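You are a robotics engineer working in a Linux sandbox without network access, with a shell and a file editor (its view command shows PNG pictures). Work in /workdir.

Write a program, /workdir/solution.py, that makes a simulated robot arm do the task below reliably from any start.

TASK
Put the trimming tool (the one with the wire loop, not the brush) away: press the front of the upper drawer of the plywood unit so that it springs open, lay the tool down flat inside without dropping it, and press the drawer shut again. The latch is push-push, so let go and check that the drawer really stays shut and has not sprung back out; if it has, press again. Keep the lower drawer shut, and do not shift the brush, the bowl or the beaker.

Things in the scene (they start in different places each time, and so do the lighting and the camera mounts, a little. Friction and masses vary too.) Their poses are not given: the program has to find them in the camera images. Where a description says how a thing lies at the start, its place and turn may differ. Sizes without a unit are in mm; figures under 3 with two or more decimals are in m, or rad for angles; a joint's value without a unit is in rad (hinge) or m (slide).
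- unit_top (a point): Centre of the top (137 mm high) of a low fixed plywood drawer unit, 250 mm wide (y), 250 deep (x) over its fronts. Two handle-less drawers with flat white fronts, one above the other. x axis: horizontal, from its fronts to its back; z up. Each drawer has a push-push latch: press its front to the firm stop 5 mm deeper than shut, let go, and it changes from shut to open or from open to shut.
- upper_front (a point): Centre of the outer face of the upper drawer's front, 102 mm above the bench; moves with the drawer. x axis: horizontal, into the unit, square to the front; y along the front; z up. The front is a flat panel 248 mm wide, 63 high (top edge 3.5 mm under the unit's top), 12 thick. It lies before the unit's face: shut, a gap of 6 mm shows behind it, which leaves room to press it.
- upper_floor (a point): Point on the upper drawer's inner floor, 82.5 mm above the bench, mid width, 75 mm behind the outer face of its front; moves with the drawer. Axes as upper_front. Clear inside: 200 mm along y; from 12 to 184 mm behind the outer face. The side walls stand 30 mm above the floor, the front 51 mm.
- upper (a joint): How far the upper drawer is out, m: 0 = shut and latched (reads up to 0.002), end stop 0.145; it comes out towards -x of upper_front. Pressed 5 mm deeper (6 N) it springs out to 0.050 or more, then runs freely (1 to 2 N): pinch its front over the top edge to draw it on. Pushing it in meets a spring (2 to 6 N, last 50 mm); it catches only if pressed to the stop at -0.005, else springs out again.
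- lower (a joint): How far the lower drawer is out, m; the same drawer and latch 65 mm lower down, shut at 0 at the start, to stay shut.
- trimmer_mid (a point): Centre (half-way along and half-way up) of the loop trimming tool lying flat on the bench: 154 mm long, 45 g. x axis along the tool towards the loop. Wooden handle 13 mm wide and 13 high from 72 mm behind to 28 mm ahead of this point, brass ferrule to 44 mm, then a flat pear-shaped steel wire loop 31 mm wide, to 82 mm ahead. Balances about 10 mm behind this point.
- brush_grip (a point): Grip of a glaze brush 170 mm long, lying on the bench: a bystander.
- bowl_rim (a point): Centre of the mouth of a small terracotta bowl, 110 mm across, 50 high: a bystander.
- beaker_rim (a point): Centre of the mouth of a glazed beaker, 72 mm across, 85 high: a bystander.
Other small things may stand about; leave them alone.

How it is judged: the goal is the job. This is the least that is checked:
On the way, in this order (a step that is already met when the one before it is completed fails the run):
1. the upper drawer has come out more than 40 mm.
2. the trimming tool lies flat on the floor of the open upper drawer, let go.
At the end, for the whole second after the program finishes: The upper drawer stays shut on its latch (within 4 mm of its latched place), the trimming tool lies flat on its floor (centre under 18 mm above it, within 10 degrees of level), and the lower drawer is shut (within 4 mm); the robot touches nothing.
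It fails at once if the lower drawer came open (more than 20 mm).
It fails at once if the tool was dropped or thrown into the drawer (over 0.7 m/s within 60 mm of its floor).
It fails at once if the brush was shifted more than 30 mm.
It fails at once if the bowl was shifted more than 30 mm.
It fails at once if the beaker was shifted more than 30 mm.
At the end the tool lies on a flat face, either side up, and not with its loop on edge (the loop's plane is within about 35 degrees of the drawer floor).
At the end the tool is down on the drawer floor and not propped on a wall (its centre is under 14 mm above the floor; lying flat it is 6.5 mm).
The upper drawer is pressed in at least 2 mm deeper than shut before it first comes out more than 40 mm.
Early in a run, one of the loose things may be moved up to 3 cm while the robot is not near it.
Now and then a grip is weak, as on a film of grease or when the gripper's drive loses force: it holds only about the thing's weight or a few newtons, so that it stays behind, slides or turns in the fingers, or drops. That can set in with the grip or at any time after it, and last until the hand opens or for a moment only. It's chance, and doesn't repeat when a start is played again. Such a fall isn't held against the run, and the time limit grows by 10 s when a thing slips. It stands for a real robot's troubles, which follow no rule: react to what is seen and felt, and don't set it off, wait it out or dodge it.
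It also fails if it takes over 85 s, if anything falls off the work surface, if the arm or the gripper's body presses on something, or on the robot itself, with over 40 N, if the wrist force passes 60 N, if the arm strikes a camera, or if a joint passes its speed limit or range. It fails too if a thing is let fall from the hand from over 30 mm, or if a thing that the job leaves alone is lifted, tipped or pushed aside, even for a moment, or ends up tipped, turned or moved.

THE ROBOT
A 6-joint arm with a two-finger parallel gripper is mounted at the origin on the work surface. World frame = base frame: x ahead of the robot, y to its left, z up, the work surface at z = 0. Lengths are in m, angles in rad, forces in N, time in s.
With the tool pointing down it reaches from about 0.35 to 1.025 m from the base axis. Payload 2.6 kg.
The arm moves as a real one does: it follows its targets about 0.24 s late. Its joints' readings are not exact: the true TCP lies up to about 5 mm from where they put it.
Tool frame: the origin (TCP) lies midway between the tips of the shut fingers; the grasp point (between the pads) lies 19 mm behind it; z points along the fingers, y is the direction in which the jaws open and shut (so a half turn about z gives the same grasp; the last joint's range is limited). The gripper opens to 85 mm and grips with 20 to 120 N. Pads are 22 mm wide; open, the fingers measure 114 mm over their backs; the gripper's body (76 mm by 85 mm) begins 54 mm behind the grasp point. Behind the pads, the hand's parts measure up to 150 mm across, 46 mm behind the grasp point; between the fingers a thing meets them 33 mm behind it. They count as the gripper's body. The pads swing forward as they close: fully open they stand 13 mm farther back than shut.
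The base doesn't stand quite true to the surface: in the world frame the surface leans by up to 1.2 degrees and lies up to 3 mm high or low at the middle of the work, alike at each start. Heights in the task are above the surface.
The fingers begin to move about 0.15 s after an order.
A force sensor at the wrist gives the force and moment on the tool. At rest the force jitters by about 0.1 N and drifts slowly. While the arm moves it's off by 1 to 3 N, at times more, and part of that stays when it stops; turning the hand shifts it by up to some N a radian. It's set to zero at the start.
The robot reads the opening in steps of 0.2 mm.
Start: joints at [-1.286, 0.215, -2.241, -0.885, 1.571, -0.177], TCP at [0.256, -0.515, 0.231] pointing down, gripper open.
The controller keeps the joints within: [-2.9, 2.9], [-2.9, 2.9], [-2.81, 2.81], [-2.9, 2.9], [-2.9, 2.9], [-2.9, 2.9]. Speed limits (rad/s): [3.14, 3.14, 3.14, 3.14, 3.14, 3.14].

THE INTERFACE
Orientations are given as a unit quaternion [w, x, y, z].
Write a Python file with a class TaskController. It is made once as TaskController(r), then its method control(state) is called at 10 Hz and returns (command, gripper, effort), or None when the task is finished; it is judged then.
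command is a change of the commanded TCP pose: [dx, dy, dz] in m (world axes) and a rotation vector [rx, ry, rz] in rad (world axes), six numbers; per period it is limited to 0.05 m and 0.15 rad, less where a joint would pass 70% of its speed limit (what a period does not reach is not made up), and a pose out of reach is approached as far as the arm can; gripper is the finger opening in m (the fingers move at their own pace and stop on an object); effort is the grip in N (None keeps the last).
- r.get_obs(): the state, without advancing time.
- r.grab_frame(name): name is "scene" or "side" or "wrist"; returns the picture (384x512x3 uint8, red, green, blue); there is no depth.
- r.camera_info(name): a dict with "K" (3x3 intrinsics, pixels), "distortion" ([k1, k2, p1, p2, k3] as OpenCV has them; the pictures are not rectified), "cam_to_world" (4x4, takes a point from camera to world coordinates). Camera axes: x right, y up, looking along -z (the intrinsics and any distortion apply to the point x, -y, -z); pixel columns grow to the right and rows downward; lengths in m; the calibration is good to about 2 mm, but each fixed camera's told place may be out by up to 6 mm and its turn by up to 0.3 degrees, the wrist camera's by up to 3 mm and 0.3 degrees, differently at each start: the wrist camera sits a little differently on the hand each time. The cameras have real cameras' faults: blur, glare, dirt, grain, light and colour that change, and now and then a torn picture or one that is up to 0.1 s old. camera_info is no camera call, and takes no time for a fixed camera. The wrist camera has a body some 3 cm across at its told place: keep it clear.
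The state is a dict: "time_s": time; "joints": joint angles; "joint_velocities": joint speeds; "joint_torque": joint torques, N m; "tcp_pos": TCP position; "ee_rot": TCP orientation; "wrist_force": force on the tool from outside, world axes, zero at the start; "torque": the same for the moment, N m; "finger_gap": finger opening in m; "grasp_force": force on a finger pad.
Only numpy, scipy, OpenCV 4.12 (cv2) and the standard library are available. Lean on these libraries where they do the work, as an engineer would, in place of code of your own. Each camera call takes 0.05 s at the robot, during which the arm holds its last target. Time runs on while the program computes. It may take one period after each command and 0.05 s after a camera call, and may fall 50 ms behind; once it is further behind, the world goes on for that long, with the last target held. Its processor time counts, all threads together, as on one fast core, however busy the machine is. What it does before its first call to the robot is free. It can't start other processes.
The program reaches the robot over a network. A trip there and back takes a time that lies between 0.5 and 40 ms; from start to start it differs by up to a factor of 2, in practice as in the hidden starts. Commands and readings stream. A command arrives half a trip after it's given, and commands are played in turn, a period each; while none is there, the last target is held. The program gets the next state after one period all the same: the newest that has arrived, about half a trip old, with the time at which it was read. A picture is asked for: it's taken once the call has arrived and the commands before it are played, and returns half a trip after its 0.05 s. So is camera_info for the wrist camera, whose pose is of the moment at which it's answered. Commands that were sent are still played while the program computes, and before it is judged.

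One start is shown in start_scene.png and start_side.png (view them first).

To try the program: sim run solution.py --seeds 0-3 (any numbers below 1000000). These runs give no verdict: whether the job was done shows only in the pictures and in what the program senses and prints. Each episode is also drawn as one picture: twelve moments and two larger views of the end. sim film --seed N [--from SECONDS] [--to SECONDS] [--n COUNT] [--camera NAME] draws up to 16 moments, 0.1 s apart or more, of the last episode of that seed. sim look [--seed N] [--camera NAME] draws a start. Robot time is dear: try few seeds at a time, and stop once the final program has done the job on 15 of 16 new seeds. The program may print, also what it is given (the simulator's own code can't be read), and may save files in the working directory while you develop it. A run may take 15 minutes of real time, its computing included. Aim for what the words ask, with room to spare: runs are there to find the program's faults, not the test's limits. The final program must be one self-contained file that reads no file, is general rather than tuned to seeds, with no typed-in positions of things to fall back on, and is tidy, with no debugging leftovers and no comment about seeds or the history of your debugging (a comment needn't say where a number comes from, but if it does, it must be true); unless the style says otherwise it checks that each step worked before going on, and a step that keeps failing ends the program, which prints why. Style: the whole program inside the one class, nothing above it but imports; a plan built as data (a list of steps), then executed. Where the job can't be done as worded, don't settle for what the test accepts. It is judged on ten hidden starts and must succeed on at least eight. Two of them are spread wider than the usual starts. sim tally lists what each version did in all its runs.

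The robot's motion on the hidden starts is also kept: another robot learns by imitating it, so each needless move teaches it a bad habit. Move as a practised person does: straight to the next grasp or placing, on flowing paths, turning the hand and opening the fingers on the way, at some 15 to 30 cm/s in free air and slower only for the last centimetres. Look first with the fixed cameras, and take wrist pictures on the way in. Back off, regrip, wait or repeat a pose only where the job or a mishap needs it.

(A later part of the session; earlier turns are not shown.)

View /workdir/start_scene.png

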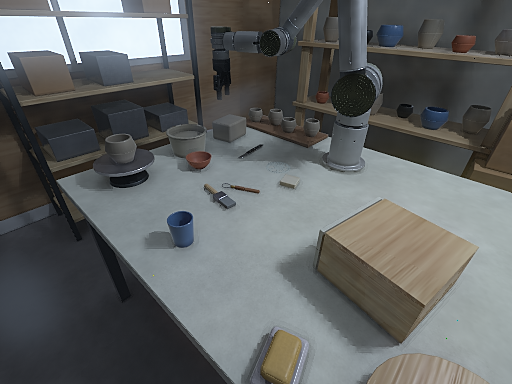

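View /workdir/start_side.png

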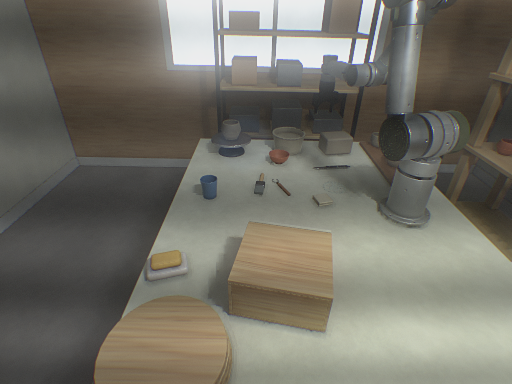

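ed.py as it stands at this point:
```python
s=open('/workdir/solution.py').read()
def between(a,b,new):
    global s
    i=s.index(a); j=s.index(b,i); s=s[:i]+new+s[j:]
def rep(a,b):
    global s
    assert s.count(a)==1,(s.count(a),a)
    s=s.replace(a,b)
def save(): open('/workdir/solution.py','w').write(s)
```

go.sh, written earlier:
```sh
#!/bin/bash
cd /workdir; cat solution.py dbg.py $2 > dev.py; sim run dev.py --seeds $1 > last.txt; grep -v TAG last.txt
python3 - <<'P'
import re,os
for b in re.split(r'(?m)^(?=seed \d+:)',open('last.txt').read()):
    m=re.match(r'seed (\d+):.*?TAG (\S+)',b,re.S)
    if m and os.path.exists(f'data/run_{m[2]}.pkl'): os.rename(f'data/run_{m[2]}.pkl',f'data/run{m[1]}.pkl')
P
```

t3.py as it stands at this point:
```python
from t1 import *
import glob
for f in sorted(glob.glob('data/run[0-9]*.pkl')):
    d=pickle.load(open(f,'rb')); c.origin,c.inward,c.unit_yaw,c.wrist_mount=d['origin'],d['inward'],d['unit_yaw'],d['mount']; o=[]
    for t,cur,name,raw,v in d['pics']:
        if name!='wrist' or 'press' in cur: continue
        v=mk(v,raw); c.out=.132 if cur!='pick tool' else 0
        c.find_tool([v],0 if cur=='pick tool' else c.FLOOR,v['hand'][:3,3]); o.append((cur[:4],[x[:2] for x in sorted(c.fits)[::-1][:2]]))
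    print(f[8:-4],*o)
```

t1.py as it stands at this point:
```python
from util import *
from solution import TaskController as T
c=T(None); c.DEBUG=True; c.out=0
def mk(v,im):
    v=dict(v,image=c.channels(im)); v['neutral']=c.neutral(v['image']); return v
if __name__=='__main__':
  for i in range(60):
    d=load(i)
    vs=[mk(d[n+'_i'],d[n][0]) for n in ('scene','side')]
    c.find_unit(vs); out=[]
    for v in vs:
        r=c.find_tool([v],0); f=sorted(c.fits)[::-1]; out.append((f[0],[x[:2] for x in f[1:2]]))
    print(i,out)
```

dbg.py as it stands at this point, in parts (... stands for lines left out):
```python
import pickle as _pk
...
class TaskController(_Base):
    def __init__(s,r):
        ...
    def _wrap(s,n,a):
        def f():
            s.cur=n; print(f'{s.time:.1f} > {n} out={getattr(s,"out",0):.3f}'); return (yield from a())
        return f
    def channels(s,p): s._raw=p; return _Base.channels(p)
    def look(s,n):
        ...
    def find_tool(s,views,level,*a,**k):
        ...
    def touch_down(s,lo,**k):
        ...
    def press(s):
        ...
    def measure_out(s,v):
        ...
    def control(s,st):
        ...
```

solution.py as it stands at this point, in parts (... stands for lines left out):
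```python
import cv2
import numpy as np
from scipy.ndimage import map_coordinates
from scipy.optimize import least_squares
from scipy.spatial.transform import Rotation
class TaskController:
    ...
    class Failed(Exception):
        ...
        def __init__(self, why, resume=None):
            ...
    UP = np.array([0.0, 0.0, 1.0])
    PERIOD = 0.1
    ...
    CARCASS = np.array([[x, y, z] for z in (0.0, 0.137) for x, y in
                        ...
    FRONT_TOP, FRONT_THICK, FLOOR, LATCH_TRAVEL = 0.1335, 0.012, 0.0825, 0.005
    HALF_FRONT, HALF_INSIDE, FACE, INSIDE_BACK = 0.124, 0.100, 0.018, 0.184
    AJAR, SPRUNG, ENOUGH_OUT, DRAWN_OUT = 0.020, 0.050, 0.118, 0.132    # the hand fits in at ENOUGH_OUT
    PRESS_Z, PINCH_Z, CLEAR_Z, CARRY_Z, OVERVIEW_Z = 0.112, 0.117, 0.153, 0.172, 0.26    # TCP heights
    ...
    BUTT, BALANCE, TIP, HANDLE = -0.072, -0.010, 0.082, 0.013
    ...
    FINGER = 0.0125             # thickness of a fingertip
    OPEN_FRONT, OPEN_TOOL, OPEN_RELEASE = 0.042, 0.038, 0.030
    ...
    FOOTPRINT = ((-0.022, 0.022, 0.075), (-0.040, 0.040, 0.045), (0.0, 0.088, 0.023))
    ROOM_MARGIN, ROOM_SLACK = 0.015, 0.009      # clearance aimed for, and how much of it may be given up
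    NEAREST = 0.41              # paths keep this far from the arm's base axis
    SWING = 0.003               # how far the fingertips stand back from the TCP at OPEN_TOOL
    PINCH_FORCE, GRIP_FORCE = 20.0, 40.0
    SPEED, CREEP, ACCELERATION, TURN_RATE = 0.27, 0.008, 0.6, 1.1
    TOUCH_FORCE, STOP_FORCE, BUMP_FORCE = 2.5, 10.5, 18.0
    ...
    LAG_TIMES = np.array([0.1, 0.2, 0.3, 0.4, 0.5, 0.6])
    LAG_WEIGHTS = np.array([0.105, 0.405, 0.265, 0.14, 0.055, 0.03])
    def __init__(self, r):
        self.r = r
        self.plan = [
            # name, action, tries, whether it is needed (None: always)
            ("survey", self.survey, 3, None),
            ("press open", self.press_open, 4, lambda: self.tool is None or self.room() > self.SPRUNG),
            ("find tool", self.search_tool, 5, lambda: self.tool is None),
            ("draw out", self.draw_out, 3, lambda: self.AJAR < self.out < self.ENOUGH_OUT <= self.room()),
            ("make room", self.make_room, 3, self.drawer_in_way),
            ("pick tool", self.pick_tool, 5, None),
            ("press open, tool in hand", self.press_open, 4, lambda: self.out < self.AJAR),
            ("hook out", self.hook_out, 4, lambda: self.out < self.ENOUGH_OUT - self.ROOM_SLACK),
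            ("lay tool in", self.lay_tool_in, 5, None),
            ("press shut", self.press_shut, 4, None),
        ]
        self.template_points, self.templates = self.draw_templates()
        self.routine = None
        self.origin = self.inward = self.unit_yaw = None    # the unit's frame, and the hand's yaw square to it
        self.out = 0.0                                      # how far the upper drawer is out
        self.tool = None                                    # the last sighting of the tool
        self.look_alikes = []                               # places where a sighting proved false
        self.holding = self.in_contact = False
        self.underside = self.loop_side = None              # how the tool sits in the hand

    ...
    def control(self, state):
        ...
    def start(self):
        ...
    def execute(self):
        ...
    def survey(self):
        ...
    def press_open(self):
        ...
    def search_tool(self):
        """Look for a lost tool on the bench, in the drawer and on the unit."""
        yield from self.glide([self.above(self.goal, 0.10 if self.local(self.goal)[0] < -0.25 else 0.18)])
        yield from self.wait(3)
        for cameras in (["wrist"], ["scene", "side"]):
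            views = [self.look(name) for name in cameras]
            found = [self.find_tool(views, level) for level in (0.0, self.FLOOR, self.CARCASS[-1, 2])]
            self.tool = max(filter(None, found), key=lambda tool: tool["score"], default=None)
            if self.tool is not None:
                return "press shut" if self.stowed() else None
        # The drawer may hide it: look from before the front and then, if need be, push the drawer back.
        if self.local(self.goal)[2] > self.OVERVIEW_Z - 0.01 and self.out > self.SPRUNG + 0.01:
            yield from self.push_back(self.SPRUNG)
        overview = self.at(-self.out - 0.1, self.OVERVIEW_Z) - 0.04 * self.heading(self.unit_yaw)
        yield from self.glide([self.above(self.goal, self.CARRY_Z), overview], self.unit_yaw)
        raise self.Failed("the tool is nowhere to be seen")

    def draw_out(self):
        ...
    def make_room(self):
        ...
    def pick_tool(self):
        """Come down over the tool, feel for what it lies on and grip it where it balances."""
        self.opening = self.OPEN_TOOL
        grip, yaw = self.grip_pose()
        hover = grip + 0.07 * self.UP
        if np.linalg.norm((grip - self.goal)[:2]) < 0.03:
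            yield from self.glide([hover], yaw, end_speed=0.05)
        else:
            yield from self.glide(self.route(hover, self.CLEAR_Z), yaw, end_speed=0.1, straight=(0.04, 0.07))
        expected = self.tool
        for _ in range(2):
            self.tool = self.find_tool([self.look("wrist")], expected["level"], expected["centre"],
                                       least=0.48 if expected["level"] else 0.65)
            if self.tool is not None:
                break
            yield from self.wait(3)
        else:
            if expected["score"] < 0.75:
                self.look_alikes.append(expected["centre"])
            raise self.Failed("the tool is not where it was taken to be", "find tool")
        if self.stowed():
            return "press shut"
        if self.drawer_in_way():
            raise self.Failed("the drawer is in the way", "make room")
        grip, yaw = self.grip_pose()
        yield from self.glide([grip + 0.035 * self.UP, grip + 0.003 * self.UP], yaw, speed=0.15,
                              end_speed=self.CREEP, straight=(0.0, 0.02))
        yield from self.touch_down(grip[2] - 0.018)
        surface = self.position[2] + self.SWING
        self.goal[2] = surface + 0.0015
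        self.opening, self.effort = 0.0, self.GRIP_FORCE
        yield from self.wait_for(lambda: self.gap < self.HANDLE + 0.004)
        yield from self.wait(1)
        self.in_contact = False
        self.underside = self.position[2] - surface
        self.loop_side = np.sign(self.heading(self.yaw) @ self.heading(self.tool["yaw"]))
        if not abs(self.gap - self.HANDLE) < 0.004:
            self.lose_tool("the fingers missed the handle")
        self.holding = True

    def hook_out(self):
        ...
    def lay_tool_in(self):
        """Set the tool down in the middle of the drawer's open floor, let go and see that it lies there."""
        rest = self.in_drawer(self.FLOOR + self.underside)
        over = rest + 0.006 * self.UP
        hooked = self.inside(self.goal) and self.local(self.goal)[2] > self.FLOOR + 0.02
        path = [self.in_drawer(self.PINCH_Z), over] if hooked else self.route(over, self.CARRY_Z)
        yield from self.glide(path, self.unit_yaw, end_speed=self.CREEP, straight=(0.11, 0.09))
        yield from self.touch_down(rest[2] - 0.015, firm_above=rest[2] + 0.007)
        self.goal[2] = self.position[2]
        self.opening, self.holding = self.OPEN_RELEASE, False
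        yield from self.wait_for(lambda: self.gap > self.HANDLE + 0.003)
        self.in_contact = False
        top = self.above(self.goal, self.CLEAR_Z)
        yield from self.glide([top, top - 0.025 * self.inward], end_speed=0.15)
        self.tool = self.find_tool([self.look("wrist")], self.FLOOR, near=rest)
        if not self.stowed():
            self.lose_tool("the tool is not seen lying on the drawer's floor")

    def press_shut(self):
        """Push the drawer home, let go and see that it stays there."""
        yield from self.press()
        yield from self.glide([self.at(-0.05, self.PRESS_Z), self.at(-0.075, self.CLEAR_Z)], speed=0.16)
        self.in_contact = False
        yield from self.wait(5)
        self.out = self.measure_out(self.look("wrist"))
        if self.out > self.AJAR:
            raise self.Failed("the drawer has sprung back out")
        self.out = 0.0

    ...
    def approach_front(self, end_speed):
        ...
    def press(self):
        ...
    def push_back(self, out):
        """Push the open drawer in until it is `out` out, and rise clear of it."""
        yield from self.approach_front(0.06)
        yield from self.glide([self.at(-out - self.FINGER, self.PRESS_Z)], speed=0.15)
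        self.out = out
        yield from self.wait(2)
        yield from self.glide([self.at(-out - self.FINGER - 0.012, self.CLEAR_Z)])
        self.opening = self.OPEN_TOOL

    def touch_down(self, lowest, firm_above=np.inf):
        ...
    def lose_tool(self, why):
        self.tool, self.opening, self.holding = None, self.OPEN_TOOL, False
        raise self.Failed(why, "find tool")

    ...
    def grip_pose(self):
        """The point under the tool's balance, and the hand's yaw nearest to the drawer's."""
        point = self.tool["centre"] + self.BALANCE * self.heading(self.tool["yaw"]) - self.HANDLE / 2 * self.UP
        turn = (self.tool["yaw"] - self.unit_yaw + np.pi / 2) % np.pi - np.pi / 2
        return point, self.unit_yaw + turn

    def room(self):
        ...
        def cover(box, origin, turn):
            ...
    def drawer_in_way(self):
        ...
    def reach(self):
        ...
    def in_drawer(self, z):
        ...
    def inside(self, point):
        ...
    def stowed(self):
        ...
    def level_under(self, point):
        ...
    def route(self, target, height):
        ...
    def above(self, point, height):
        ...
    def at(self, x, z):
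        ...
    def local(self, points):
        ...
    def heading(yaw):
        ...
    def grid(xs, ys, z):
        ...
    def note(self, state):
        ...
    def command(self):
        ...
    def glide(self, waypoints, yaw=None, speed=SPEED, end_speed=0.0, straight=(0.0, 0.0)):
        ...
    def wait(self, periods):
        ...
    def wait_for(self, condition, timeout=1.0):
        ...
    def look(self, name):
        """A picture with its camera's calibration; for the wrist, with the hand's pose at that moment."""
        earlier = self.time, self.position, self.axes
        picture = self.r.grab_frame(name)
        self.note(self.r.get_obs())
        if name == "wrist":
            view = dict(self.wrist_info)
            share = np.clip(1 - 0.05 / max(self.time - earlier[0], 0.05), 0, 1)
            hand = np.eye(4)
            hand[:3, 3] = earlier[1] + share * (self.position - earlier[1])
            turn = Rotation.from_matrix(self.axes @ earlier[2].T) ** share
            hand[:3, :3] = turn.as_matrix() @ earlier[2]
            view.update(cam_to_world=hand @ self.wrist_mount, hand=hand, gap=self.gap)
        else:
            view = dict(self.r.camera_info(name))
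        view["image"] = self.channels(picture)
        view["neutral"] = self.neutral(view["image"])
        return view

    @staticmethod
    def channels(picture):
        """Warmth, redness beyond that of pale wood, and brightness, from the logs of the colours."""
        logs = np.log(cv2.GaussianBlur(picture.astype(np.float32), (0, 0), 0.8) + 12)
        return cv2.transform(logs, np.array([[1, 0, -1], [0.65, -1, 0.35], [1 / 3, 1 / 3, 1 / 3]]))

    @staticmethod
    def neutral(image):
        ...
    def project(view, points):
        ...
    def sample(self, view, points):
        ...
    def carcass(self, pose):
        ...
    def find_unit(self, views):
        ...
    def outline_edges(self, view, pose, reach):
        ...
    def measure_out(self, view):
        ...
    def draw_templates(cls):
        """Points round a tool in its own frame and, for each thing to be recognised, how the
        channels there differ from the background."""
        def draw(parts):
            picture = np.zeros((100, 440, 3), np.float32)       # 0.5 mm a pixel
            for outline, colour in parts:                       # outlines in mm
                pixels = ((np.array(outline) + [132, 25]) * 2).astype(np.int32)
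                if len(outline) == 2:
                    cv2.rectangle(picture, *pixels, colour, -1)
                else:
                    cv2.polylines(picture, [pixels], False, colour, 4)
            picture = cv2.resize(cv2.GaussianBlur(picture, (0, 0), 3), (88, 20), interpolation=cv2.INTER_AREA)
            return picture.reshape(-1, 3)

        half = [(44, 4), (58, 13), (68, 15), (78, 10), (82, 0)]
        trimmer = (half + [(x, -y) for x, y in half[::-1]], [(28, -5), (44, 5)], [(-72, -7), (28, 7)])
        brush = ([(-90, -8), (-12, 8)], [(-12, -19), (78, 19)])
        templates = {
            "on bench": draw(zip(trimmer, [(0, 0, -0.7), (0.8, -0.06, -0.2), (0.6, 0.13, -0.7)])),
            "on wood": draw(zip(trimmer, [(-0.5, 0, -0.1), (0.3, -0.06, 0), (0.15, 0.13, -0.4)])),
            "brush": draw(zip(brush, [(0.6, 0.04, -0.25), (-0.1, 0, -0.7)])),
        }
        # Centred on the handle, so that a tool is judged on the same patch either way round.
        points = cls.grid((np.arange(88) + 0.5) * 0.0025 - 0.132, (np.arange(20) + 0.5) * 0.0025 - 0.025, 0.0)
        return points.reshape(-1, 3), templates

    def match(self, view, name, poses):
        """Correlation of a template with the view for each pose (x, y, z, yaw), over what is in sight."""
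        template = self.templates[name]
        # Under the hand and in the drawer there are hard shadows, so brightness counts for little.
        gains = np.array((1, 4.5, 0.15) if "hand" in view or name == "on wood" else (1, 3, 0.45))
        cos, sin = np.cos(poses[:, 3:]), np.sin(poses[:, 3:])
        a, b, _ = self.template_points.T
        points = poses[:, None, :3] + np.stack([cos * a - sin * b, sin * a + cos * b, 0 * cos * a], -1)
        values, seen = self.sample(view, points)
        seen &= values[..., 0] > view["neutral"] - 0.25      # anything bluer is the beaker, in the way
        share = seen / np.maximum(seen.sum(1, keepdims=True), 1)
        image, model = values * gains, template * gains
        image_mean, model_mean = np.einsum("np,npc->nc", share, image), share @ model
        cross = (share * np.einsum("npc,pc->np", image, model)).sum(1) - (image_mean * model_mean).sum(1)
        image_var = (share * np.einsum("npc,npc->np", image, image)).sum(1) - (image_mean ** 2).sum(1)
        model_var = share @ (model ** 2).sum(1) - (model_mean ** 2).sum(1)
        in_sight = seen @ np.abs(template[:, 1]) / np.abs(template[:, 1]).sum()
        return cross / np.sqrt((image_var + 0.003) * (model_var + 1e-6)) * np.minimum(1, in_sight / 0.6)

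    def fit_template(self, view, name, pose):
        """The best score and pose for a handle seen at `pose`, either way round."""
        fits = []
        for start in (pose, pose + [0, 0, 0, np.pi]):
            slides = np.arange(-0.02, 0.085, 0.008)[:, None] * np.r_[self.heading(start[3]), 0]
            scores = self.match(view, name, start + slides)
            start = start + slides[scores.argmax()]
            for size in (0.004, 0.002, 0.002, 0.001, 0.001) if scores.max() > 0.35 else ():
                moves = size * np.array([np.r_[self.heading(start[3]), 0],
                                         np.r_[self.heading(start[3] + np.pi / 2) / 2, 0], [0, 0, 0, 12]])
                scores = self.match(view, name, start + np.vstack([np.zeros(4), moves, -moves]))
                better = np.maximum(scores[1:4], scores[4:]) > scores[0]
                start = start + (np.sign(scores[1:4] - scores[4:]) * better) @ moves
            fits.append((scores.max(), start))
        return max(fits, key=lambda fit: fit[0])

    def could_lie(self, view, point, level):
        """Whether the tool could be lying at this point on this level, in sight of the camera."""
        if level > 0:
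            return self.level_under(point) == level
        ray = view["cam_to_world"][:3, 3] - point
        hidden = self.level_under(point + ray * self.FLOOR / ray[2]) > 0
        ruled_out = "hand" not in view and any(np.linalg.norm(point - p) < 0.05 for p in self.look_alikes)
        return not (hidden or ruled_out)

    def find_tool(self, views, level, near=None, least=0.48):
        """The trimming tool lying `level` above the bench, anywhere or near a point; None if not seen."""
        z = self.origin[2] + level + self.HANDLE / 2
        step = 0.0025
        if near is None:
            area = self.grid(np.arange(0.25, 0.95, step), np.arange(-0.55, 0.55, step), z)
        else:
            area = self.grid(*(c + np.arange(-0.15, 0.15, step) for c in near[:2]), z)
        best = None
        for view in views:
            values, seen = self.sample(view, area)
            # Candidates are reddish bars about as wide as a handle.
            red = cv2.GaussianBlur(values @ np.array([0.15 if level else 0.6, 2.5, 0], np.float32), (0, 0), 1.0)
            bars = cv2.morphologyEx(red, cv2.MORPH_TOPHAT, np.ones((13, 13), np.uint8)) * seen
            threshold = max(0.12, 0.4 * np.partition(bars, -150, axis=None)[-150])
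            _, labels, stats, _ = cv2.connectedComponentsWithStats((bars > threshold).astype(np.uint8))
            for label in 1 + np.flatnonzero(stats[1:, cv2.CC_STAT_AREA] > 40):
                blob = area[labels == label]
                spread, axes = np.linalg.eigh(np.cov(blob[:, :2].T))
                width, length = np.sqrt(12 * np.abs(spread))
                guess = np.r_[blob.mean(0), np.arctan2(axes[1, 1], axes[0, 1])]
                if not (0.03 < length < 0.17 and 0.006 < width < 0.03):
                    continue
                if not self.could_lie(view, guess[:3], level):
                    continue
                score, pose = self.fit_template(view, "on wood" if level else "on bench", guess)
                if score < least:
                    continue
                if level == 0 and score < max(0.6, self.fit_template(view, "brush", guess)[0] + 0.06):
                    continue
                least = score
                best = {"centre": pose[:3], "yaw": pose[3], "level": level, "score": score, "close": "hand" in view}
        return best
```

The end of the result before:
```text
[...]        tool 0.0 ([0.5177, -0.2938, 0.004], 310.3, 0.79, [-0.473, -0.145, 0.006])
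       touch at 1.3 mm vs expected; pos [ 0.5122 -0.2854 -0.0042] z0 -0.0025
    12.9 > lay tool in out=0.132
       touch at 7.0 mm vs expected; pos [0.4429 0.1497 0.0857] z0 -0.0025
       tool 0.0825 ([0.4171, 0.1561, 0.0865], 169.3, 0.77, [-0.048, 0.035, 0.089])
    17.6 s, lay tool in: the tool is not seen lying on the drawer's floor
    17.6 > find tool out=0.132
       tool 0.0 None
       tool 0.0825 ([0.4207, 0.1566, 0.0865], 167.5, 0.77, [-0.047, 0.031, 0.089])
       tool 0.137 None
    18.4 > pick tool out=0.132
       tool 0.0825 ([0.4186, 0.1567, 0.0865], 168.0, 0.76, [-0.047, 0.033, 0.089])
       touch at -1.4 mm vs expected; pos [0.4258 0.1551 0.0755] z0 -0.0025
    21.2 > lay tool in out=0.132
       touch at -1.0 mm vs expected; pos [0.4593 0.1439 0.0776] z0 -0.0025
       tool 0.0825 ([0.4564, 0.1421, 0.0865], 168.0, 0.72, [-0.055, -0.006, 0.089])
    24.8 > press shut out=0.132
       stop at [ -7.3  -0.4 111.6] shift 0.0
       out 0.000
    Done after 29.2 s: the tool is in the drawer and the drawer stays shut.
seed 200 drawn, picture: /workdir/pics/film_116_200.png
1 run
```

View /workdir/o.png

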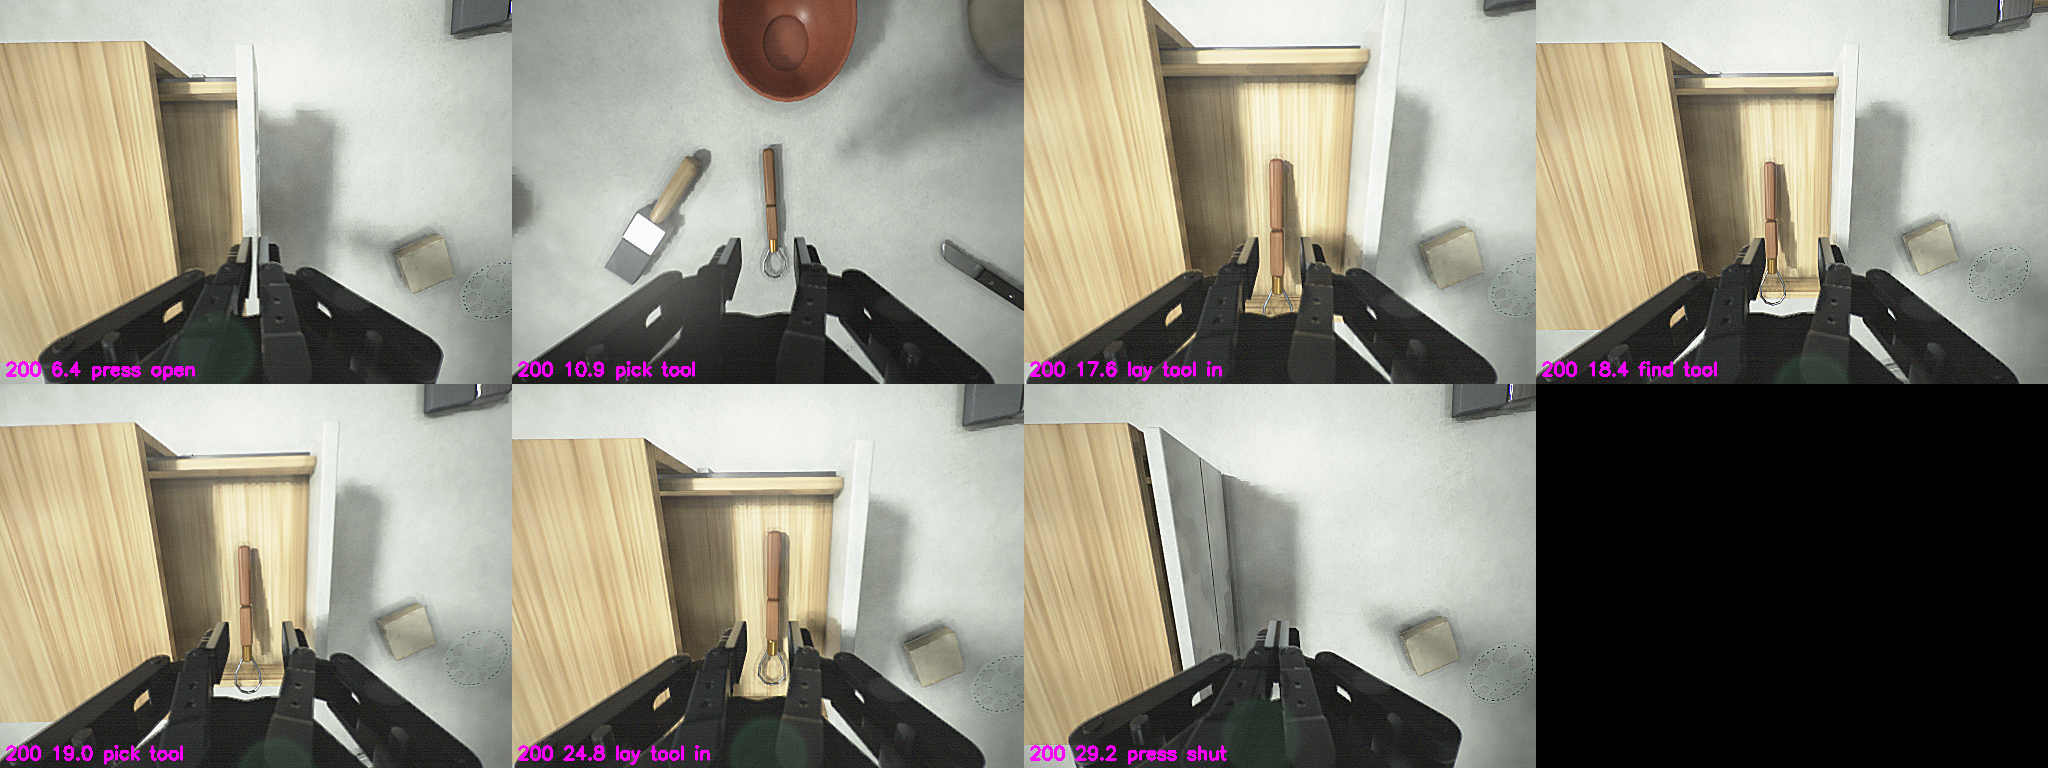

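```bash
cd /workdir; python3 - <<'E'
from ed import *
rep('''    def match(self, view, name, poses):
        """Correlation of a template with the view for each pose (x, y, z, yaw), over what is in sight."""
''','''    def match(self, view, name, poses, shaft_only=False):
        """Correlation of a template with the view for each pose (x, y, z, yaw), over what is in sight."""
''')
rep('''        share = seen / np.maximum''','''        if shaft_only:
            seen &= (np.abs(b) < 0.012) & (a > -0.08) & (a < 0.052)
        share = seen / np.maximum''')
rep('''            fits.append((scores.max(), start))
        return max(fits, key=lambda fit: fit[0])''','''            # A neighbour at one end can sway the whole patch; the shaft alone tells which end is brass.
            shaft = self.match(view, name, start[None], shaft_only=True)[0] if name != "brush" else 0.0
            fits.append((scores.max() + 2 * shaft, scores.max(), start))
        self.F=[(f[1],(f[0]-f[1])/2,f[2]) for f in fits]
        return max(fits, key=lambda fit: fit[0])[1:]''')
save()
E
cat > t8.py <<'E'
from t1 import *
import glob
def rep(tag,v,lv,near=None):
    orig=c.fit_template; got=[]
    def spy(view,n,g):
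        r=orig(view,n,g)
        if n!='brush': got.append((r[0],list(c.F)))
        return r
    c.fit_template=spy; t=c.find_tool([v],lv,near); del c.fit_template
    if t is None: return
    F=[g[1] for g in got if g[0]==t['score']][0]; F=sorted(F,key=lambda f:-(f[0]+2*f[1]))
    return tag,round(F[0][0]-F[1][0],2),round(F[0][1]-F[1][1],2),round(t['score'],2),t['yaw']
R=[]
for f in sorted(glob.glob('data/run[0-9]*.pkl')):
    d=pickle.load(open(f,'rb')); c.origin,c.inward,c.unit_yaw,c.wrist_mount=d['origin'],d['inward'],d['unit_yaw'],d['mount']
    for t,cur,name,raw,v in d['pics']:
        if name!='wrist' or cur not in('pick tool','lay tool in'): continue
        v=mk(v,raw); lv=c.FLOOR if cur=='lay tool in' else 0; c.out=.132 if lv else 0
        r=rep(f[8:-4]+cur[:4]+f'{t:.0f}',v,lv,v['hand'][:3,3])
        if r: R.append(r[:4])
R.sort(key=lambda r:r[1]+2*r[2]); print(*[(a,float(b),float(c_),float(e)) for a,b,c_,e in R[:22]],sep='\n'); print([r for r in R if r[0].startswith('200')])
n=0
for i in range(60):
    d=load(i); vs=[mk(d[k+'_i'],d[k][0]) for k in ('scene','side')]; c.out=0; c.find_unit(vs); a,b=[rep(i,v,0) for v in vs]
    if a and b and np.cos(a[4]-b[4])<0: print('disagree',np.round(a,2),np.round(b,2))
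    if not a and not b: print('none',i)
E
python3 t8.py
```

```text
('1lay 17', 0.03, -0.01, 0.88)
('1lay 24', 0.03, 0.0, 0.81)
('2lay 21', -0.01, 0.02, 0.8)
('6pick11', 0.03, 0.03, 0.83)
('200pick19', 0.06, 0.02, 0.62)
('0lay 19', 0.03, 0.04, 0.71)
('200lay 18', 0.05, 0.03, 0.77)
('200pick11', 0.07, 0.02, 0.79)
('12lay 17', 0.02, 0.05, 0.77)
('27lay 31', 0.03, 0.05, 0.76)
('3lay 17', 0.04, 0.05, 0.69)
('9lay 29', 0.01, 0.07, 0.73)
('200lay 25', 0.02, 0.07, 0.72)
('44lay 15', 0.04, 0.06, 0.76)
('56lay 16', 0.02, 0.07, 0.72)
('30lay 15', 0.07, 0.05, 0.81)
('53lay 17', 0.07, 0.05, 0.78)
('102lay 22', 0.03, 0.08, 0.64)
('16lay 28', 0.03, 0.08, 0.78)
('21lay 30', 0.07, 0.07, 0.81)
('7lay 18', 0.07, 0.08, 0.72)
('14lay 22', 0.03, 0.11, 0.67)
[('200pick19', np.float64(0.06), np.float64(0.02), np.float64(0.62)), ('200lay 18', np.float64(0.05), np.float64(0.03), np.float64(0.77)), ('200pick11', np.float64(0.07), np.float64(0.02), np.float64(0.79)), ('200lay 25', np.float64(0.02), np.float64(0.07), np.float64(0.72))]
disagree [9.   0.05 0.1  0.89 4.63] [9.   0.05 0.   0.79 1.5 ]
```

```bash
cd /workdir; cat > t9.py <<'E'
from t1 import *
ims=[]
for sd,tt in ((200,10.9),(6,11),(29,10.8)):
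    d=pickle.load(open(f'data/run{sd}.pkl','rb')); c.origin,c.inward,c.unit_yaw,c.wrist_mount=d['origin'],d['inward'],d['unit_yaw'],d['mount']; c.out=0
    t,cur,name,raw,v=min([p for p in d['pics'] if p[2]=='wrist'],key=lambda p:abs(p[0]-tt)); v=mk(v,raw)
    T=c.find_tool([v],0,v['hand'][:3,3]); g=np.r_[T['centre']-.014*c.heading(T['yaw']),T['yaw']]; c.fit_template(v,'on bench',g); print(sd,T,c.F)
    for f in c.F:
        from scipy.spatial.transform import Rotation as R
        P=(f[2][:3]+R.from_euler('z',f[2][3]).apply(c.template_points)).reshape(20,88,3); val,seen=c.sample(v,P)
        ims.append(np.hstack([np.clip((val[...,k]-np.median(val[...,k]))*gn*150+100,0,255)*seen for k,gn in enumerate((1,4.5,.5))]))
ims.append(np.hstack([c.templates['on bench'].reshape(20,88,3)[...,k]*gn*150+100 for k,gn in enumerate((1,4.5,.5))]))
cv2.imwrite('o.png',cv2.resize(np.vstack(ims).astype(np.uint8),None,fx=6,fy=6,interpolation=0))
E
python3 t9.py
```

View /workdir/o.png

```text
200 {'centre': array([ 0.5173, -0.2934,  0.004 ]), 'yaw': np.float64(5.415115230231394), 'level': 0, 'score': np.float64(0.790958619693368), 'close': True} [(np.float64(0.790958619693368), np.float64(0.7192018044079354), array([ 0.5173, -0.2934,  0.004 ,  5.4151])), (np.float64(0.7230027983008904), np.float64(0.6983549018357724), array([ 0.4892, -0.2595,  0.004 ,  8.5567]))]
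6 {'centre': array([ 0.4578, -0.1543,  0.0033]), 'yaw': np.float64(0.32511399469276503), 'level': 0, 'score': np.float64(0.8291208132950408), 'close': True} [(np.float64(0.8291208132950408), np.float64(0.8029367729373817), array([ 0.4578, -0.1543,  0.0033,  0.3251])), (np.float64(0.7977592946347312), np.float64(0.7704325923370389), array([ 0.418 , -0.1677,  0.0033,  3.4667]))]
29 {'centre': array([ 0.5874, -0.153 ,  0.0004]), 'yaw': np.float64(6.128949519722774), 'level': 0, 'score': np.float64(0.7664681802776985), 'close': True} [(np.float64(0.7664681802776985), np.float64(0.7722467614183391), array([ 0.5874, -0.153 ,  0.0004,  6.1289])), (np.float64(0.6917509308525011), np.float64(0.6397532793050995), array([ 0.557 , -0.1472,  0.0004,  9.2705]))]
```

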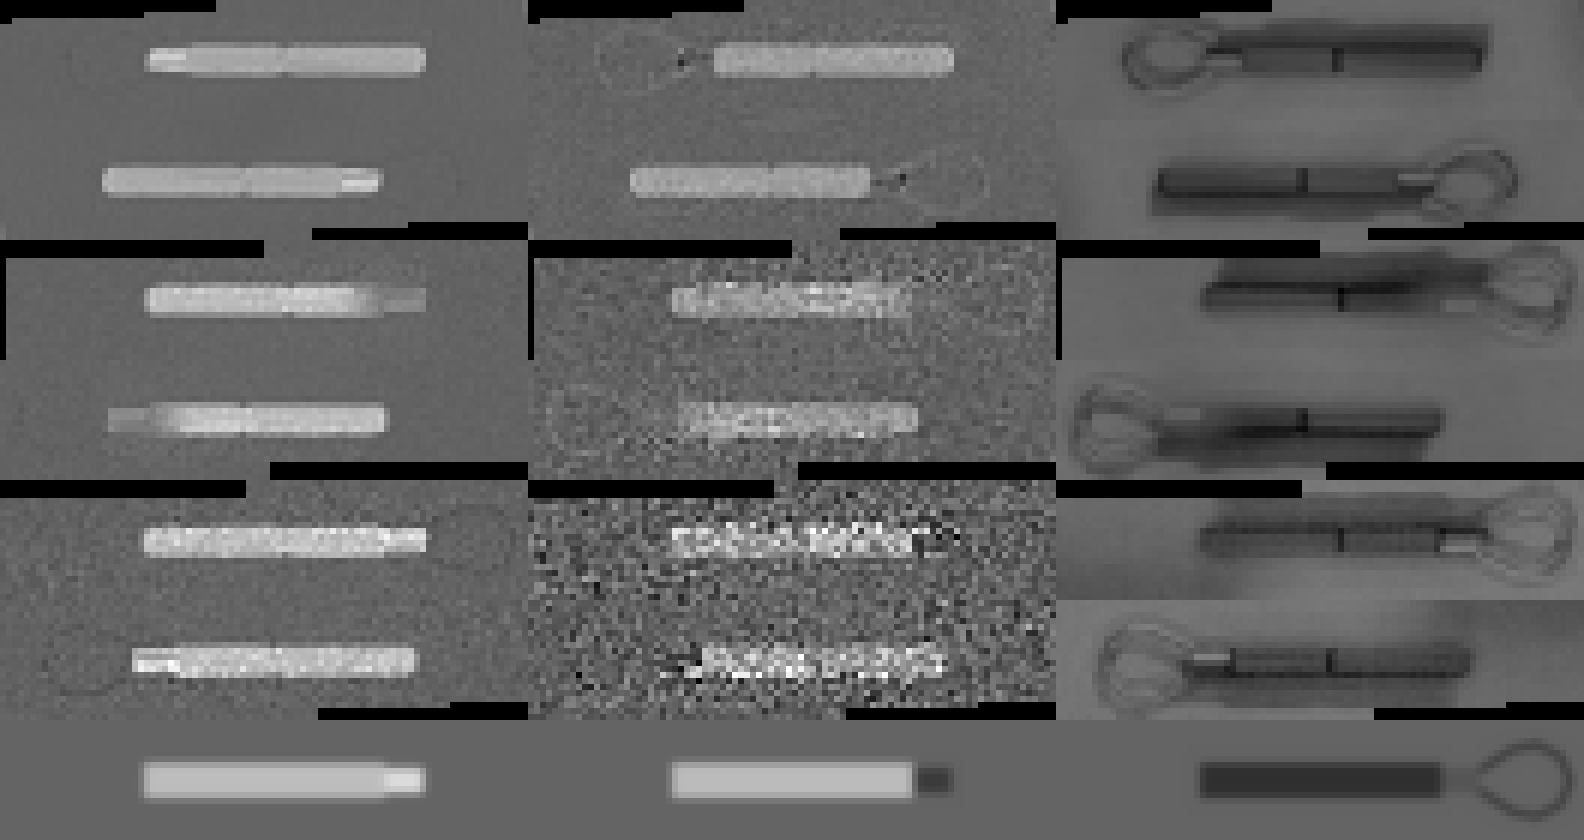

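```bash
cd /workdir; cp solution.py prev.py; python3 - <<'E'
from ed import *
between("        fits = []\n        for start in","    def could_lie",'''        # A neighbour could sway the whole patch, so the trimming tool is aligned by its shaft alone.
        shaft_only = name != "brush"
        fits = []
        for start in (pose, pose + [0, 0, 0, np.pi]):
            slides = np.arange(-0.02, 0.085, 0.008)[:, None] * np.r_[self.heading(start[3]), 0]
            scores = self.match(view, name, start + slides, shaft_only)
            start = start + slides[scores.argmax()]
            for size in (0.004, 0.002, 0.002, 0.001, 0.001) if scores.max() > 0.3 else ():
                moves = size * np.array([np.r_[self.heading(start[3]), 0],
                                         np.r_[self.heading(start[3] + np.pi / 2) / 2, 0], [0, 0, 0, 12]])
                scores = self.match(view, name, start + np.vstack([np.zeros(4), moves, -moves]), shaft_only)
                better = np.maximum(scores[1:4], scores[4:]) > scores[0]
                start = start + (np.sign(scores[1:4] - scores[4:]) * better) @ moves
            whole = self.match(view, name, start[None])[0]
            fits.append((scores.max() + whole, whole, start))
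        self.F=[(f[1],f[0]-f[1],f[2]) for f in fits]
        return max(fits, key=lambda fit: fit[0])[1:]

''')
rep("(np.abs(b) < 0.012) & (a > -0.08) & (a < 0.052)","(np.abs(b) < 0.016) & (a > -0.086) & (a < 0.056)")
rep("np.zeros((100, 440, 3)","np.zeros((100, 360, 3)")
rep("[132, 25]","[90, 25]"); rep("(88, 20)","(72, 20)")
rep("(np.arange(88) + 0.5) * 0.0025 - 0.132","(np.arange(72) + 0.5) * 0.0025 - 0.09")
rep("        # Centred on the handle, so that a tool is judged on the same patch either way round.\n","")
rep("brush = ([(-90, -8), (-12, 8)], [(-12, -19), (78, 19)])","brush = ([(-80, -8), (-2, 8)], [(-2, -19), (88, 19)])")
rep('view["image"] = self.channels(picture)','view["image"] = self.channels(picture, 1.3 if name == "wrist" else 0.8)')
rep("def channels(picture):","def channels(picture, blur):"); rep("(0, 0), 0.8) + 12","(0, 0), blur) + 12")
save()
E
sed -i "s/image=c.channels(im))/image=c.channels(im,1.3 if 'hand' in v else .8))/" t1.py; sed -i 's/def channels(s,p): s._raw=p; return _Base.channels(p)/def channels(s,p,b): s._raw=p; return _Base.channels(p,b)/' dbg.py
cat > t8.py <<'E'
from t1 import *
import glob, prev
P=prev.TaskController(None)
def rep(v,lv,near,truth=None):
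    orig=c.fit_template; got=[]
    def spy(view,n,g):
        r=orig(view,n,g); got.append((n,r[0],list(c.F))); return r
    c.fit_template=spy; t=c.find_tool([v],lv,near); del c.fit_template
    if t is None: return
    k=[i for i,g in enumerate(got) if g[1]==t['score']][0]; F=got[k][2]
    F=sorted(F,key=lambda f:-np.cos(f[2][3]-(t['yaw'] if truth is None else truth)))
    return [round(float(x),2) for x in (F[0][0]-F[1][0],F[0][1]-F[1][1],t['score'],got[k+1][1] if lv==0 else 0,t['yaw'])]
for step in ('pick tool','lay tool in'):
  R=[]
  for f in sorted(glob.glob('data/run[0-9]*.pkl')):
    d=pickle.load(open(f,'rb'))
    for o in (c,P): o.origin,o.inward,o.unit_yaw,o.wrist_mount=d['origin'],d['inward'],d['unit_yaw'],d['mount']
    for t,cur,name,raw,v in d['pics']:
        if name!='wrist' or cur!=step: continue
        v=mk(v,raw); lv=c.FLOOR if cur=='lay tool in' else 0; P.out=c.out=.132 if lv else 0; n=v['hand'][:3,3]
        if lv==0 and n[2]>.14: continue
        tr=P.find_tool([v],lv,n); tag=f[8:-4]+f'@{t:.0f}'
        r=rep(v,lv,n,2.27 if tag=='200@11' else tr and tr['yaw'])
        R.append((tag,r[:4] if r else [-9,-9]))
  R.sort(key=lambda r:r[1][0]+r[1][1]); print(step,len(R),'[whole margin, shaft margin, score, brush]',*R[:12],sep='\n  '); print('min score',sorted(r[1][2] for r in R if len(r[1])>2)[:5])
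S=[]
for i in range(60):
    d=load(i); vs=[mk(d[k+'_i'],d[k][0]) for k in ('scene','side')]; c.out=0; c.find_unit(vs); a,b=[rep(v,0,None) for v in vs]
    if a and b and np.cos(a[4]-b[4])<.9: print('disagree',i,a,b)
    if not a and not b: print('none',i)
    else: S.append((max(x[2] for x in (a,b) if x),i))
print(sorted(S)[:6])
E
python3 t8.py
```

```text
pick tool
  40
  [whole margin, shaft margin, score, brush]
  ('6@11', [0.03, 0.04, 0.87, 0.75])
  ('0@11', [0.08, 0.1, 0.91, 0.68])
  ('29@11', [0.09, 0.11, 0.88, 0.71])
  ('29@21', [0.09, 0.11, 0.85, 0.66])
  ('54@8', [0.09, 0.12, 0.94, 0.74])
  ('7@10', [0.09, 0.12, 0.91, 0.66])
  ('2@10', [0.1, 0.11, 0.89, 0.65])
  ('102@11', [0.09, 0.13, 0.87, 0.66])
  ('102@14', [0.09, 0.13, 0.88, 0.68])
  ('12@10', [0.1, 0.12, 0.95, 0.73])
  ('2@14', [0.1, 0.12, 0.91, 0.69])
  ('53@3', [0.09, 0.13, 0.93, 0.69])
min score [0.85, 0.86, 0.87, 0.87, 0.87]
lay tool in
  24
  [whole margin, shaft margin, score, brush]
  ('1@24', [-0.04, 0.01, 0.86, 0.0])
  ('1@17', [0.02, 0.0, 0.89, 0.0])
  ('2@21', [0.01, 0.02, 0.83, 0.0])
  ('0@19', [0.05, 0.03, 0.76, 0.0])
  ('200@18', [0.05, 0.05, 0.81, 0.0])
  ('53@17', [0.05, 0.06, 0.83, 0.0])
  ('30@15', [0.04, 0.07, 0.88, 0.0])
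  ('21@30', [0.07, 0.08, 0.86, 0.0])
  ('4@18', [0.07, 0.09, 0.84, 0.0])
  ('27@31', [0.11, 0.06, 0.86, 0.0])
  ('29@29', [0.09, 0.08, 0.79, 0.0])
  ('43@24', [0.09, 0.1, 0.85, 0.0])
min score [0.55, 0.76, 0.79, 0.8, 0.81]
[(0.66, 44), (0.72, 28), (0.74, 12), (0.77, 42), (0.77, 48), (0.79, 32)]
```

```bash
cd /workdir; python3 - <<'E'
from ed import *
rep("        self.F=[(f[1],f[0]-f[1],f[2]) for f in fits]\n","")
rep('''    def fit_template(self, view, name, pose):
        """The best score and pose for a handle seen at `pose`, either way round."""''','''    def fit_template(self, view, name, pose, facing=None):
        """The best score and pose for a handle seen at `pose`: either way round, or towards `facing`."""''')
rep('''        for start in (pose, pose + [0, 0, 0, np.pi]):
''','''        for start in (pose, pose + [0, 0, 0, np.pi]):
            if facing is not None and self.heading(start[3]) @ facing < 0:
                continue
''')
rep("near=None, least=0.48):","near=None, least=0.48, facing=None):")
rep('''"on wood" if level else "on bench", guess)''','''"on wood" if level else "on bench", guess, facing)''')
between('''        self.tool = self.find_tool([self.look("wrist")], self.FLOOR, near=rest)''','''    def press_shut''','''        self.tool = self.find_tool([self.look("wrist")], self.FLOOR, rest,
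                                   facing=self.loop_side * self.heading(self.yaw))
        if not self.stowed():
            raise self.Failed("the tool is not seen lying on the drawer's floor", "find tool")

''')
rep('''        expected = self.tool
''','''        expected = self.tool
        # On wood the two ends are hard to tell apart, so an earlier close look decides.
        facing = self.heading(expected["yaw"]) if expected["level"] and expected["close"] else None
''')
rep('''least=0.48 if expected["level"] else 0.65)''','''0.48 if expected["level"] else 0.68, facing)''')
rep('''        yield from self.glide([self.above(self.goal, 0.10 if''','''        self.opening = self.OPEN_TOOL
        yield from self.glide([self.above(self.goal, 0.10 if''')
rep("self.tool, self.opening, self.holding = None, self.OPEN_TOOL, False","self.tool, self.holding = None, False")
save()
E
awk 'length>120' solution.py; grep -n "DEBUG\|self\.F\b\|seed" solution.py; sim run solution.py --seeds 300-307
```

```text
seed 300: ran (22.45 s, 0.15 s of it while the program computed)
  peaks (forces smoothed over 0.04 s; joint_speed as a share of its limit): {'wrist_N': 17.87, 'joint_speed': 0.36}
  printed:
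    Done after 21.1 s: the tool is in the drawer and the drawer stays shut.
seed 301: ran (27.57 s, 0.16 s of it while the program computed)
  peaks (forces smoothed over 0.04 s; joint_speed as a share of its limit): {'wrist_N': 20.46, 'joint_speed': 0.43}
  printed:
    Done after 26.2 s: the tool is in the drawer and the drawer stays shut.
seed 302: ran (24.63 s, 0.14 s of it while the program computed)
  peaks (forces smoothed over 0.04 s; joint_speed as a share of its limit): {'wrist_N': 18.13, 'joint_speed': 0.44}
  printed:
    Done after 23.3 s: the tool is in the drawer and the drawer stays shut.
seed 303: ran (24.02 s, 0.28 s of it while the program computed)
  peaks (forces smoothed over 0.04 s; joint_speed as a share of its limit): {'wrist_N': 23.51, 'joint_speed': 0.27}
  printed:
    Done after 22.7 s: the tool is in the drawer and the drawer stays shut.
seed 304: ran (24.34 s, 0.14 s of it while the program computed)
  peaks (forces smoothed over 0.04 s; joint_speed as a share of its limit): {'wrist_N': 19.5, 'joint_speed': 0.49}
  printed:
    Done after 23.0 s: the tool is in the drawer and the drawer stays shut.
seed 305: ran (22.98 s, 0.18 s of it while the program computed)
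  peaks (forces smoothed over 0.04 s; joint_speed as a share of its limit): {'wrist_N': 19.32, 'joint_speed': 0.4}
  printed:
    Done after 21.7 s: the tool is in the drawer and the drawer stays shut.
seed 306: ran (25.12 s, 0.12 s of it while the program computed)
  peaks (forces smoothed over 0.04 s; joint_speed as a share of its limit): {'wrist_N': 19.15, 'joint_speed': 0.43}
  printed:
    Done after 23.8 s: the tool is in the drawer and the drawer stays shut.
seed 307: ran (25.77 s, 0.28 s of it while the program computed)
  peaks (forces smoothed over 0.04 s; joint_speed as a share of its limit): {'wrist_N': 28.64, 'joint_speed': 0.21}
  printed:
    Done after 24.5 s: the tool is in the drawer and the drawer stays shut.
seed 300 drawn, picture: /workdir/pics/film_124_300.png
seed 301 drawn, picture: /workdir/pics/film_124_301.png
seed 302 drawn, picture: /workdir/pics/film_124_302.png
seed 303 drawn, picture: /workdir/pics/film_124_303.png
seed 304 drawn, picture: /workdir/pics/film_124_304.png
seed 305 drawn, picture: /workdir/pics/film_124_305.png
seed 306 drawn, picture: /workdir/pics/film_124_306.png
seed 307 drawn, picture: /workdir/pics/film_124_307.png
8 run
```

View /workdir/pics/film_124_301.png

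```bash
cd /workdir; ./go.sh 301
```

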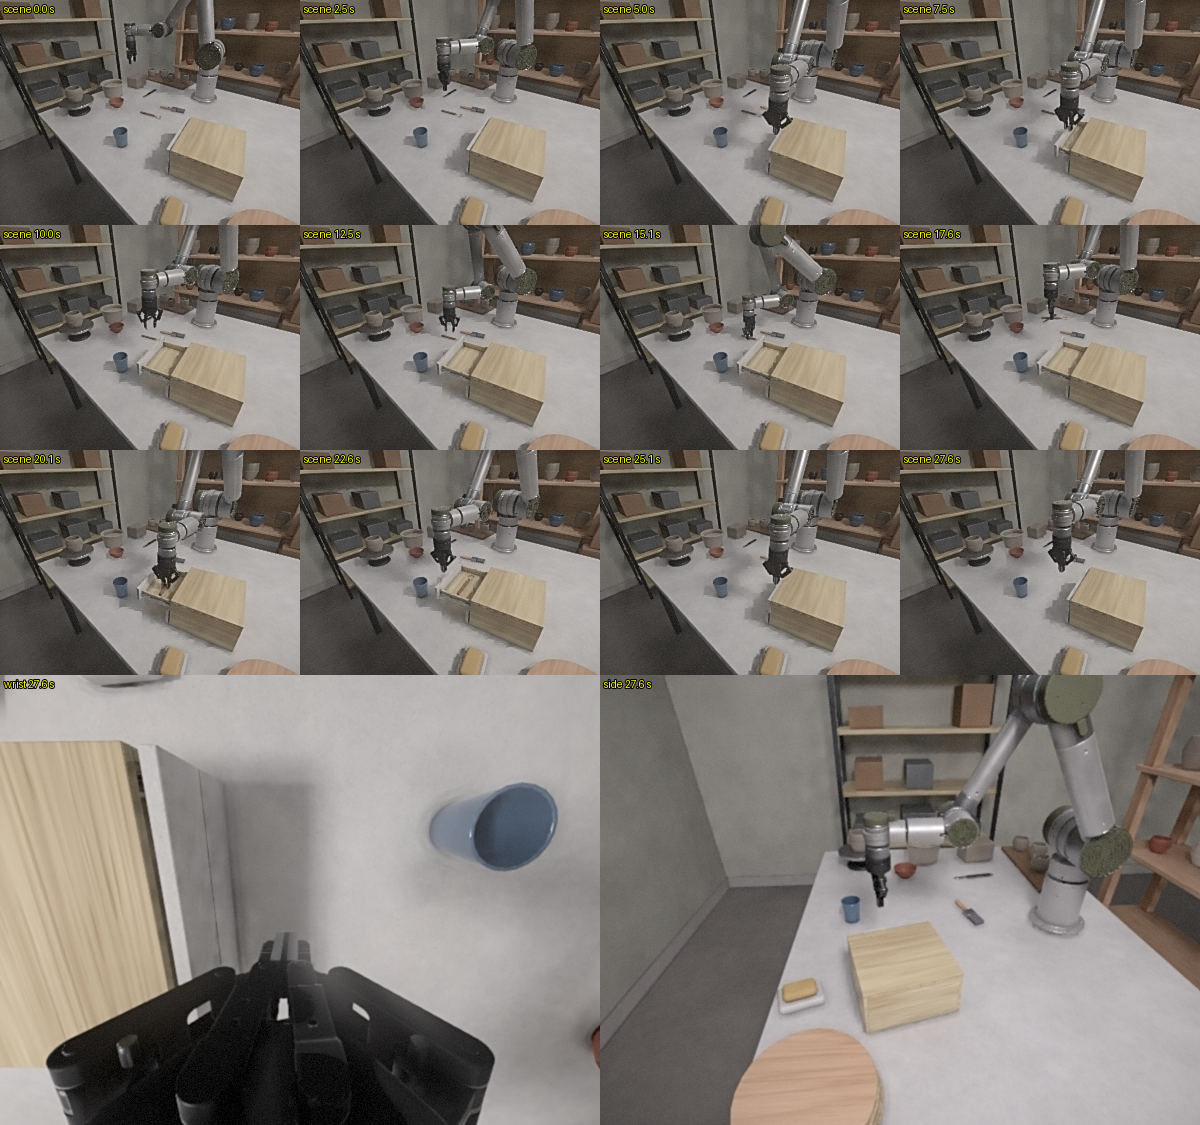

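```text
seed 301: ran (27.55 s, 0.14 s of it while the program computed)
  peaks (forces smoothed over 0.04 s; joint_speed as a share of its limit): {'wrist_N': 20.36, 'joint_speed': 0.43}
  printed:
    0.0 > survey out=0.000
       tool 0.0 ([0.465, -0.1479, 0.0069], 103.1, 0.88, [-0.281, 0.227, 0.007])
    0.4 > press open out=0.000
       stop at [ -7.5  -0.2 110.7] shift -7.9
       out 0.050
       tool 0.0 ([0.4484, -0.1417, 0.0069], 100.9, 0.74, [-0.263, 0.242, 0.007])
    6.4 > draw out out=0.050
    8.5 > pick tool out=0.132
       tool 0.0 ([0.4402, -0.1578, 0.0069], 103.5, 0.94, [-0.277, 0.254, 0.007])
       touch at -2.7 mm vs expected; pos [ 0.4425 -0.1672 -0.0053] z0 0.0004
    16.1 > lay tool in out=0.132
       touch at -2.6 mm vs expected; pos [0.6474 0.1209 0.0798] z0 0.0004
       tool 0.0825 ([0.6381, 0.1118, 0.0894], -167.6, 0.88, [-0.058, 0.001, 0.089])
    21.6 > press shut out=0.132
       stop at [ -7.4   0.6 112.4] shift 0.0
       out 0.001
    Done after 26.2 s: the tool is in the drawer and the drawer stays shut.
seed 301 drawn, picture: /workdir/pics/film_125_301.png
1 run
```

```bash
cd /workdir; python3 - <<'E'
from ed import *
rep('''        return point, self.unit_yaw + turn
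''','''        # For a tool nearly square to the front either turn will do: keep to the one already made.
        other = turn - np.copysign(np.pi, turn)
        if abs(other) < 1.9 and abs(self.unit_yaw + other - self.yaw) < 0.5:
            turn = other
        return point, self.unit_yaw + turn
''')
save()
E
sim run solution.py --seeds 400-407 | grep -v drawn; sim run solution.py --seeds 408-415
```

```text
seed 400: ran (23.61 s, 0.22 s of it while the program computed)
  peaks (forces smoothed over 0.04 s; joint_speed as a share of its limit): {'wrist_N': 21.04, 'joint_speed': 0.3}
  printed:
    Done after 22.3 s: the tool is in the drawer and the drawer stays shut.
seed 401: ran (24.27 s, 0.17 s of it while the program computed)
  peaks (forces smoothed over 0.04 s; joint_speed as a share of its limit): {'wrist_N': 15.26, 'joint_speed': 0.32}
  printed:
    Done after 22.9 s: the tool is in the drawer and the drawer stays shut.
seed 402: ran (24.18 s, 0.19 s of it while the program computed)
  peaks (forces smoothed over 0.04 s; joint_speed as a share of its limit): {'wrist_N': 20.66, 'joint_speed': 0.26}
  printed:
    Done after 22.9 s: the tool is in the drawer and the drawer stays shut.
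seed 403: ran (23.47 s, 0.18 s of it while the program computed)
  peaks (forces smoothed over 0.04 s; joint_speed as a share of its limit): {'wrist_N': 14.97, 'joint_speed': 0.31}
  printed:
    Done after 22.2 s: the tool is in the drawer and the drawer stays shut.
seed 404: ran (23.95 s, 0.14 s of it while the program computed)
  peaks (forces smoothed over 0.04 s; joint_speed as a share of its limit): {'wrist_N': 18.51, 'joint_speed': 0.32}
  printed:
    Done after 22.6 s: the tool is in the drawer and the drawer stays shut.
seed 405: ran (22.6 s, 0.18 s of it while the program computed)
  peaks (forces smoothed over 0.04 s; joint_speed as a share of its limit): {'wrist_N': 15.57, 'joint_speed': 0.41}
  printed:
    Done after 21.3 s: the tool is in the drawer and the drawer stays shut.
seed 406: ran (23.94 s, 0.26 s of it while the program computed)
  peaks (forces smoothed over 0.04 s; joint_speed as a share of its limit): {'wrist_N': 21.46, 'joint_speed': 0.22}
  printed:
    Done after 22.6 s: the tool is in the drawer and the drawer stays shut.
seed 407: ran (25.72 s, 0.15 s of it while the program computed)
  peaks (forces smoothed over 0.04 s; joint_speed as a share of its limit): {'wrist_N': 20.19, 'joint_speed': 0.34}
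  printed:
    Done after 24.4 s: the tool is in the drawer and the drawer stays shut.
8 run
seed 408: ran (22.42 s, 0.23 s of it while the program computed)
  peaks (forces smoothed over 0.04 s; joint_speed as a share of its limit): {'wrist_N': 23.07, 'joint_speed': 0.32}
  printed:
    Done after 21.1 s: the tool is in the drawer and the drawer stays shut.
seed 409: ran (23.98 s, 0.26 s of it while the program computed)
  peaks (forces smoothed over 0.04 s; joint_speed as a share of its limit): {'wrist_N': 14.81, 'joint_speed': 0.47}
  printed:
    Done after 22.7 s: the tool is in the drawer and the drawer stays shut.
seed 410: ran (24.87 s, 0.17 s of it while the program computed)
  peaks (forces smoothed over 0.04 s; joint_speed as a share of its limit): {'wrist_N': 24.98, 'joint_speed': 0.33}
  printed:
    Done after 23.6 s: the tool is in the drawer and the drawer stays shut.
seed 411: ran (24.72 s, 0.17 s of it while the program computed)
  peaks (forces smoothed over 0.04 s; joint_speed as a share of its limit): {'wrist_N': 19.92, 'joint_speed': 0.21}
  printed:
    Done after 23.4 s: the tool is in the drawer and the drawer stays shut.
seed 412: ran (24.67 s, 0.14 s of it while the program computed)
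  peaks (forces smoothed over 0.04 s; joint_speed as a share of its limit): {'wrist_N': 24.78, 'joint_speed': 0.26}
  printed:
    Done after 23.4 s: the tool is in the drawer and the drawer stays shut.
seed 413: ran (23.06 s, 0.15 s of it while the program computed)
  peaks (forces smoothed over 0.04 s; joint_speed as a share of its limit): {'wrist_N': 23.15, 'joint_speed': 0.21}
  printed:
    Done after 21.7 s: the tool is in the drawer and the drawer stays shut.
seed 414: ran (24.01 s, 0.17 s of it while the program computed)
  peaks (forces smoothed over 0.04 s; joint_speed as a share of its limit): {'wrist_N': 16.57, 'joint_speed': 0.53}
  printed:
    Done after 22.7 s: the tool is in the drawer and the drawer stays shut.
seed 415: ran (24.62 s, 0.24 s of it while the program computed)
  peaks (forces smoothed over 0.04 s; joint_speed as a share of its limit): {'wrist_N': 17.61, 'joint_speed': 0.49}
  printed:
    Done after 23.3 s: the tool is in the drawer and the drawer stays shut.
seed 408 drawn, picture: /workdir/pics/film_141_408.png
seed 409 drawn, picture: /workdir/pics/film_141_409.png
seed 410 drawn, picture: /workdir/pics/film_141_410.png
seed 411 drawn, picture: /workdir/pics/film_141_411.png
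seed 412 drawn, picture: /workdir/pics/film_141_412.png
seed 413 drawn, picture: /workdir/pics/film_141_413.png
seed 414 drawn, picture: /workdir/pics/film_141_414.png
seed 415 drawn, picture: /workdir/pics/film_141_415.png
8 run
```

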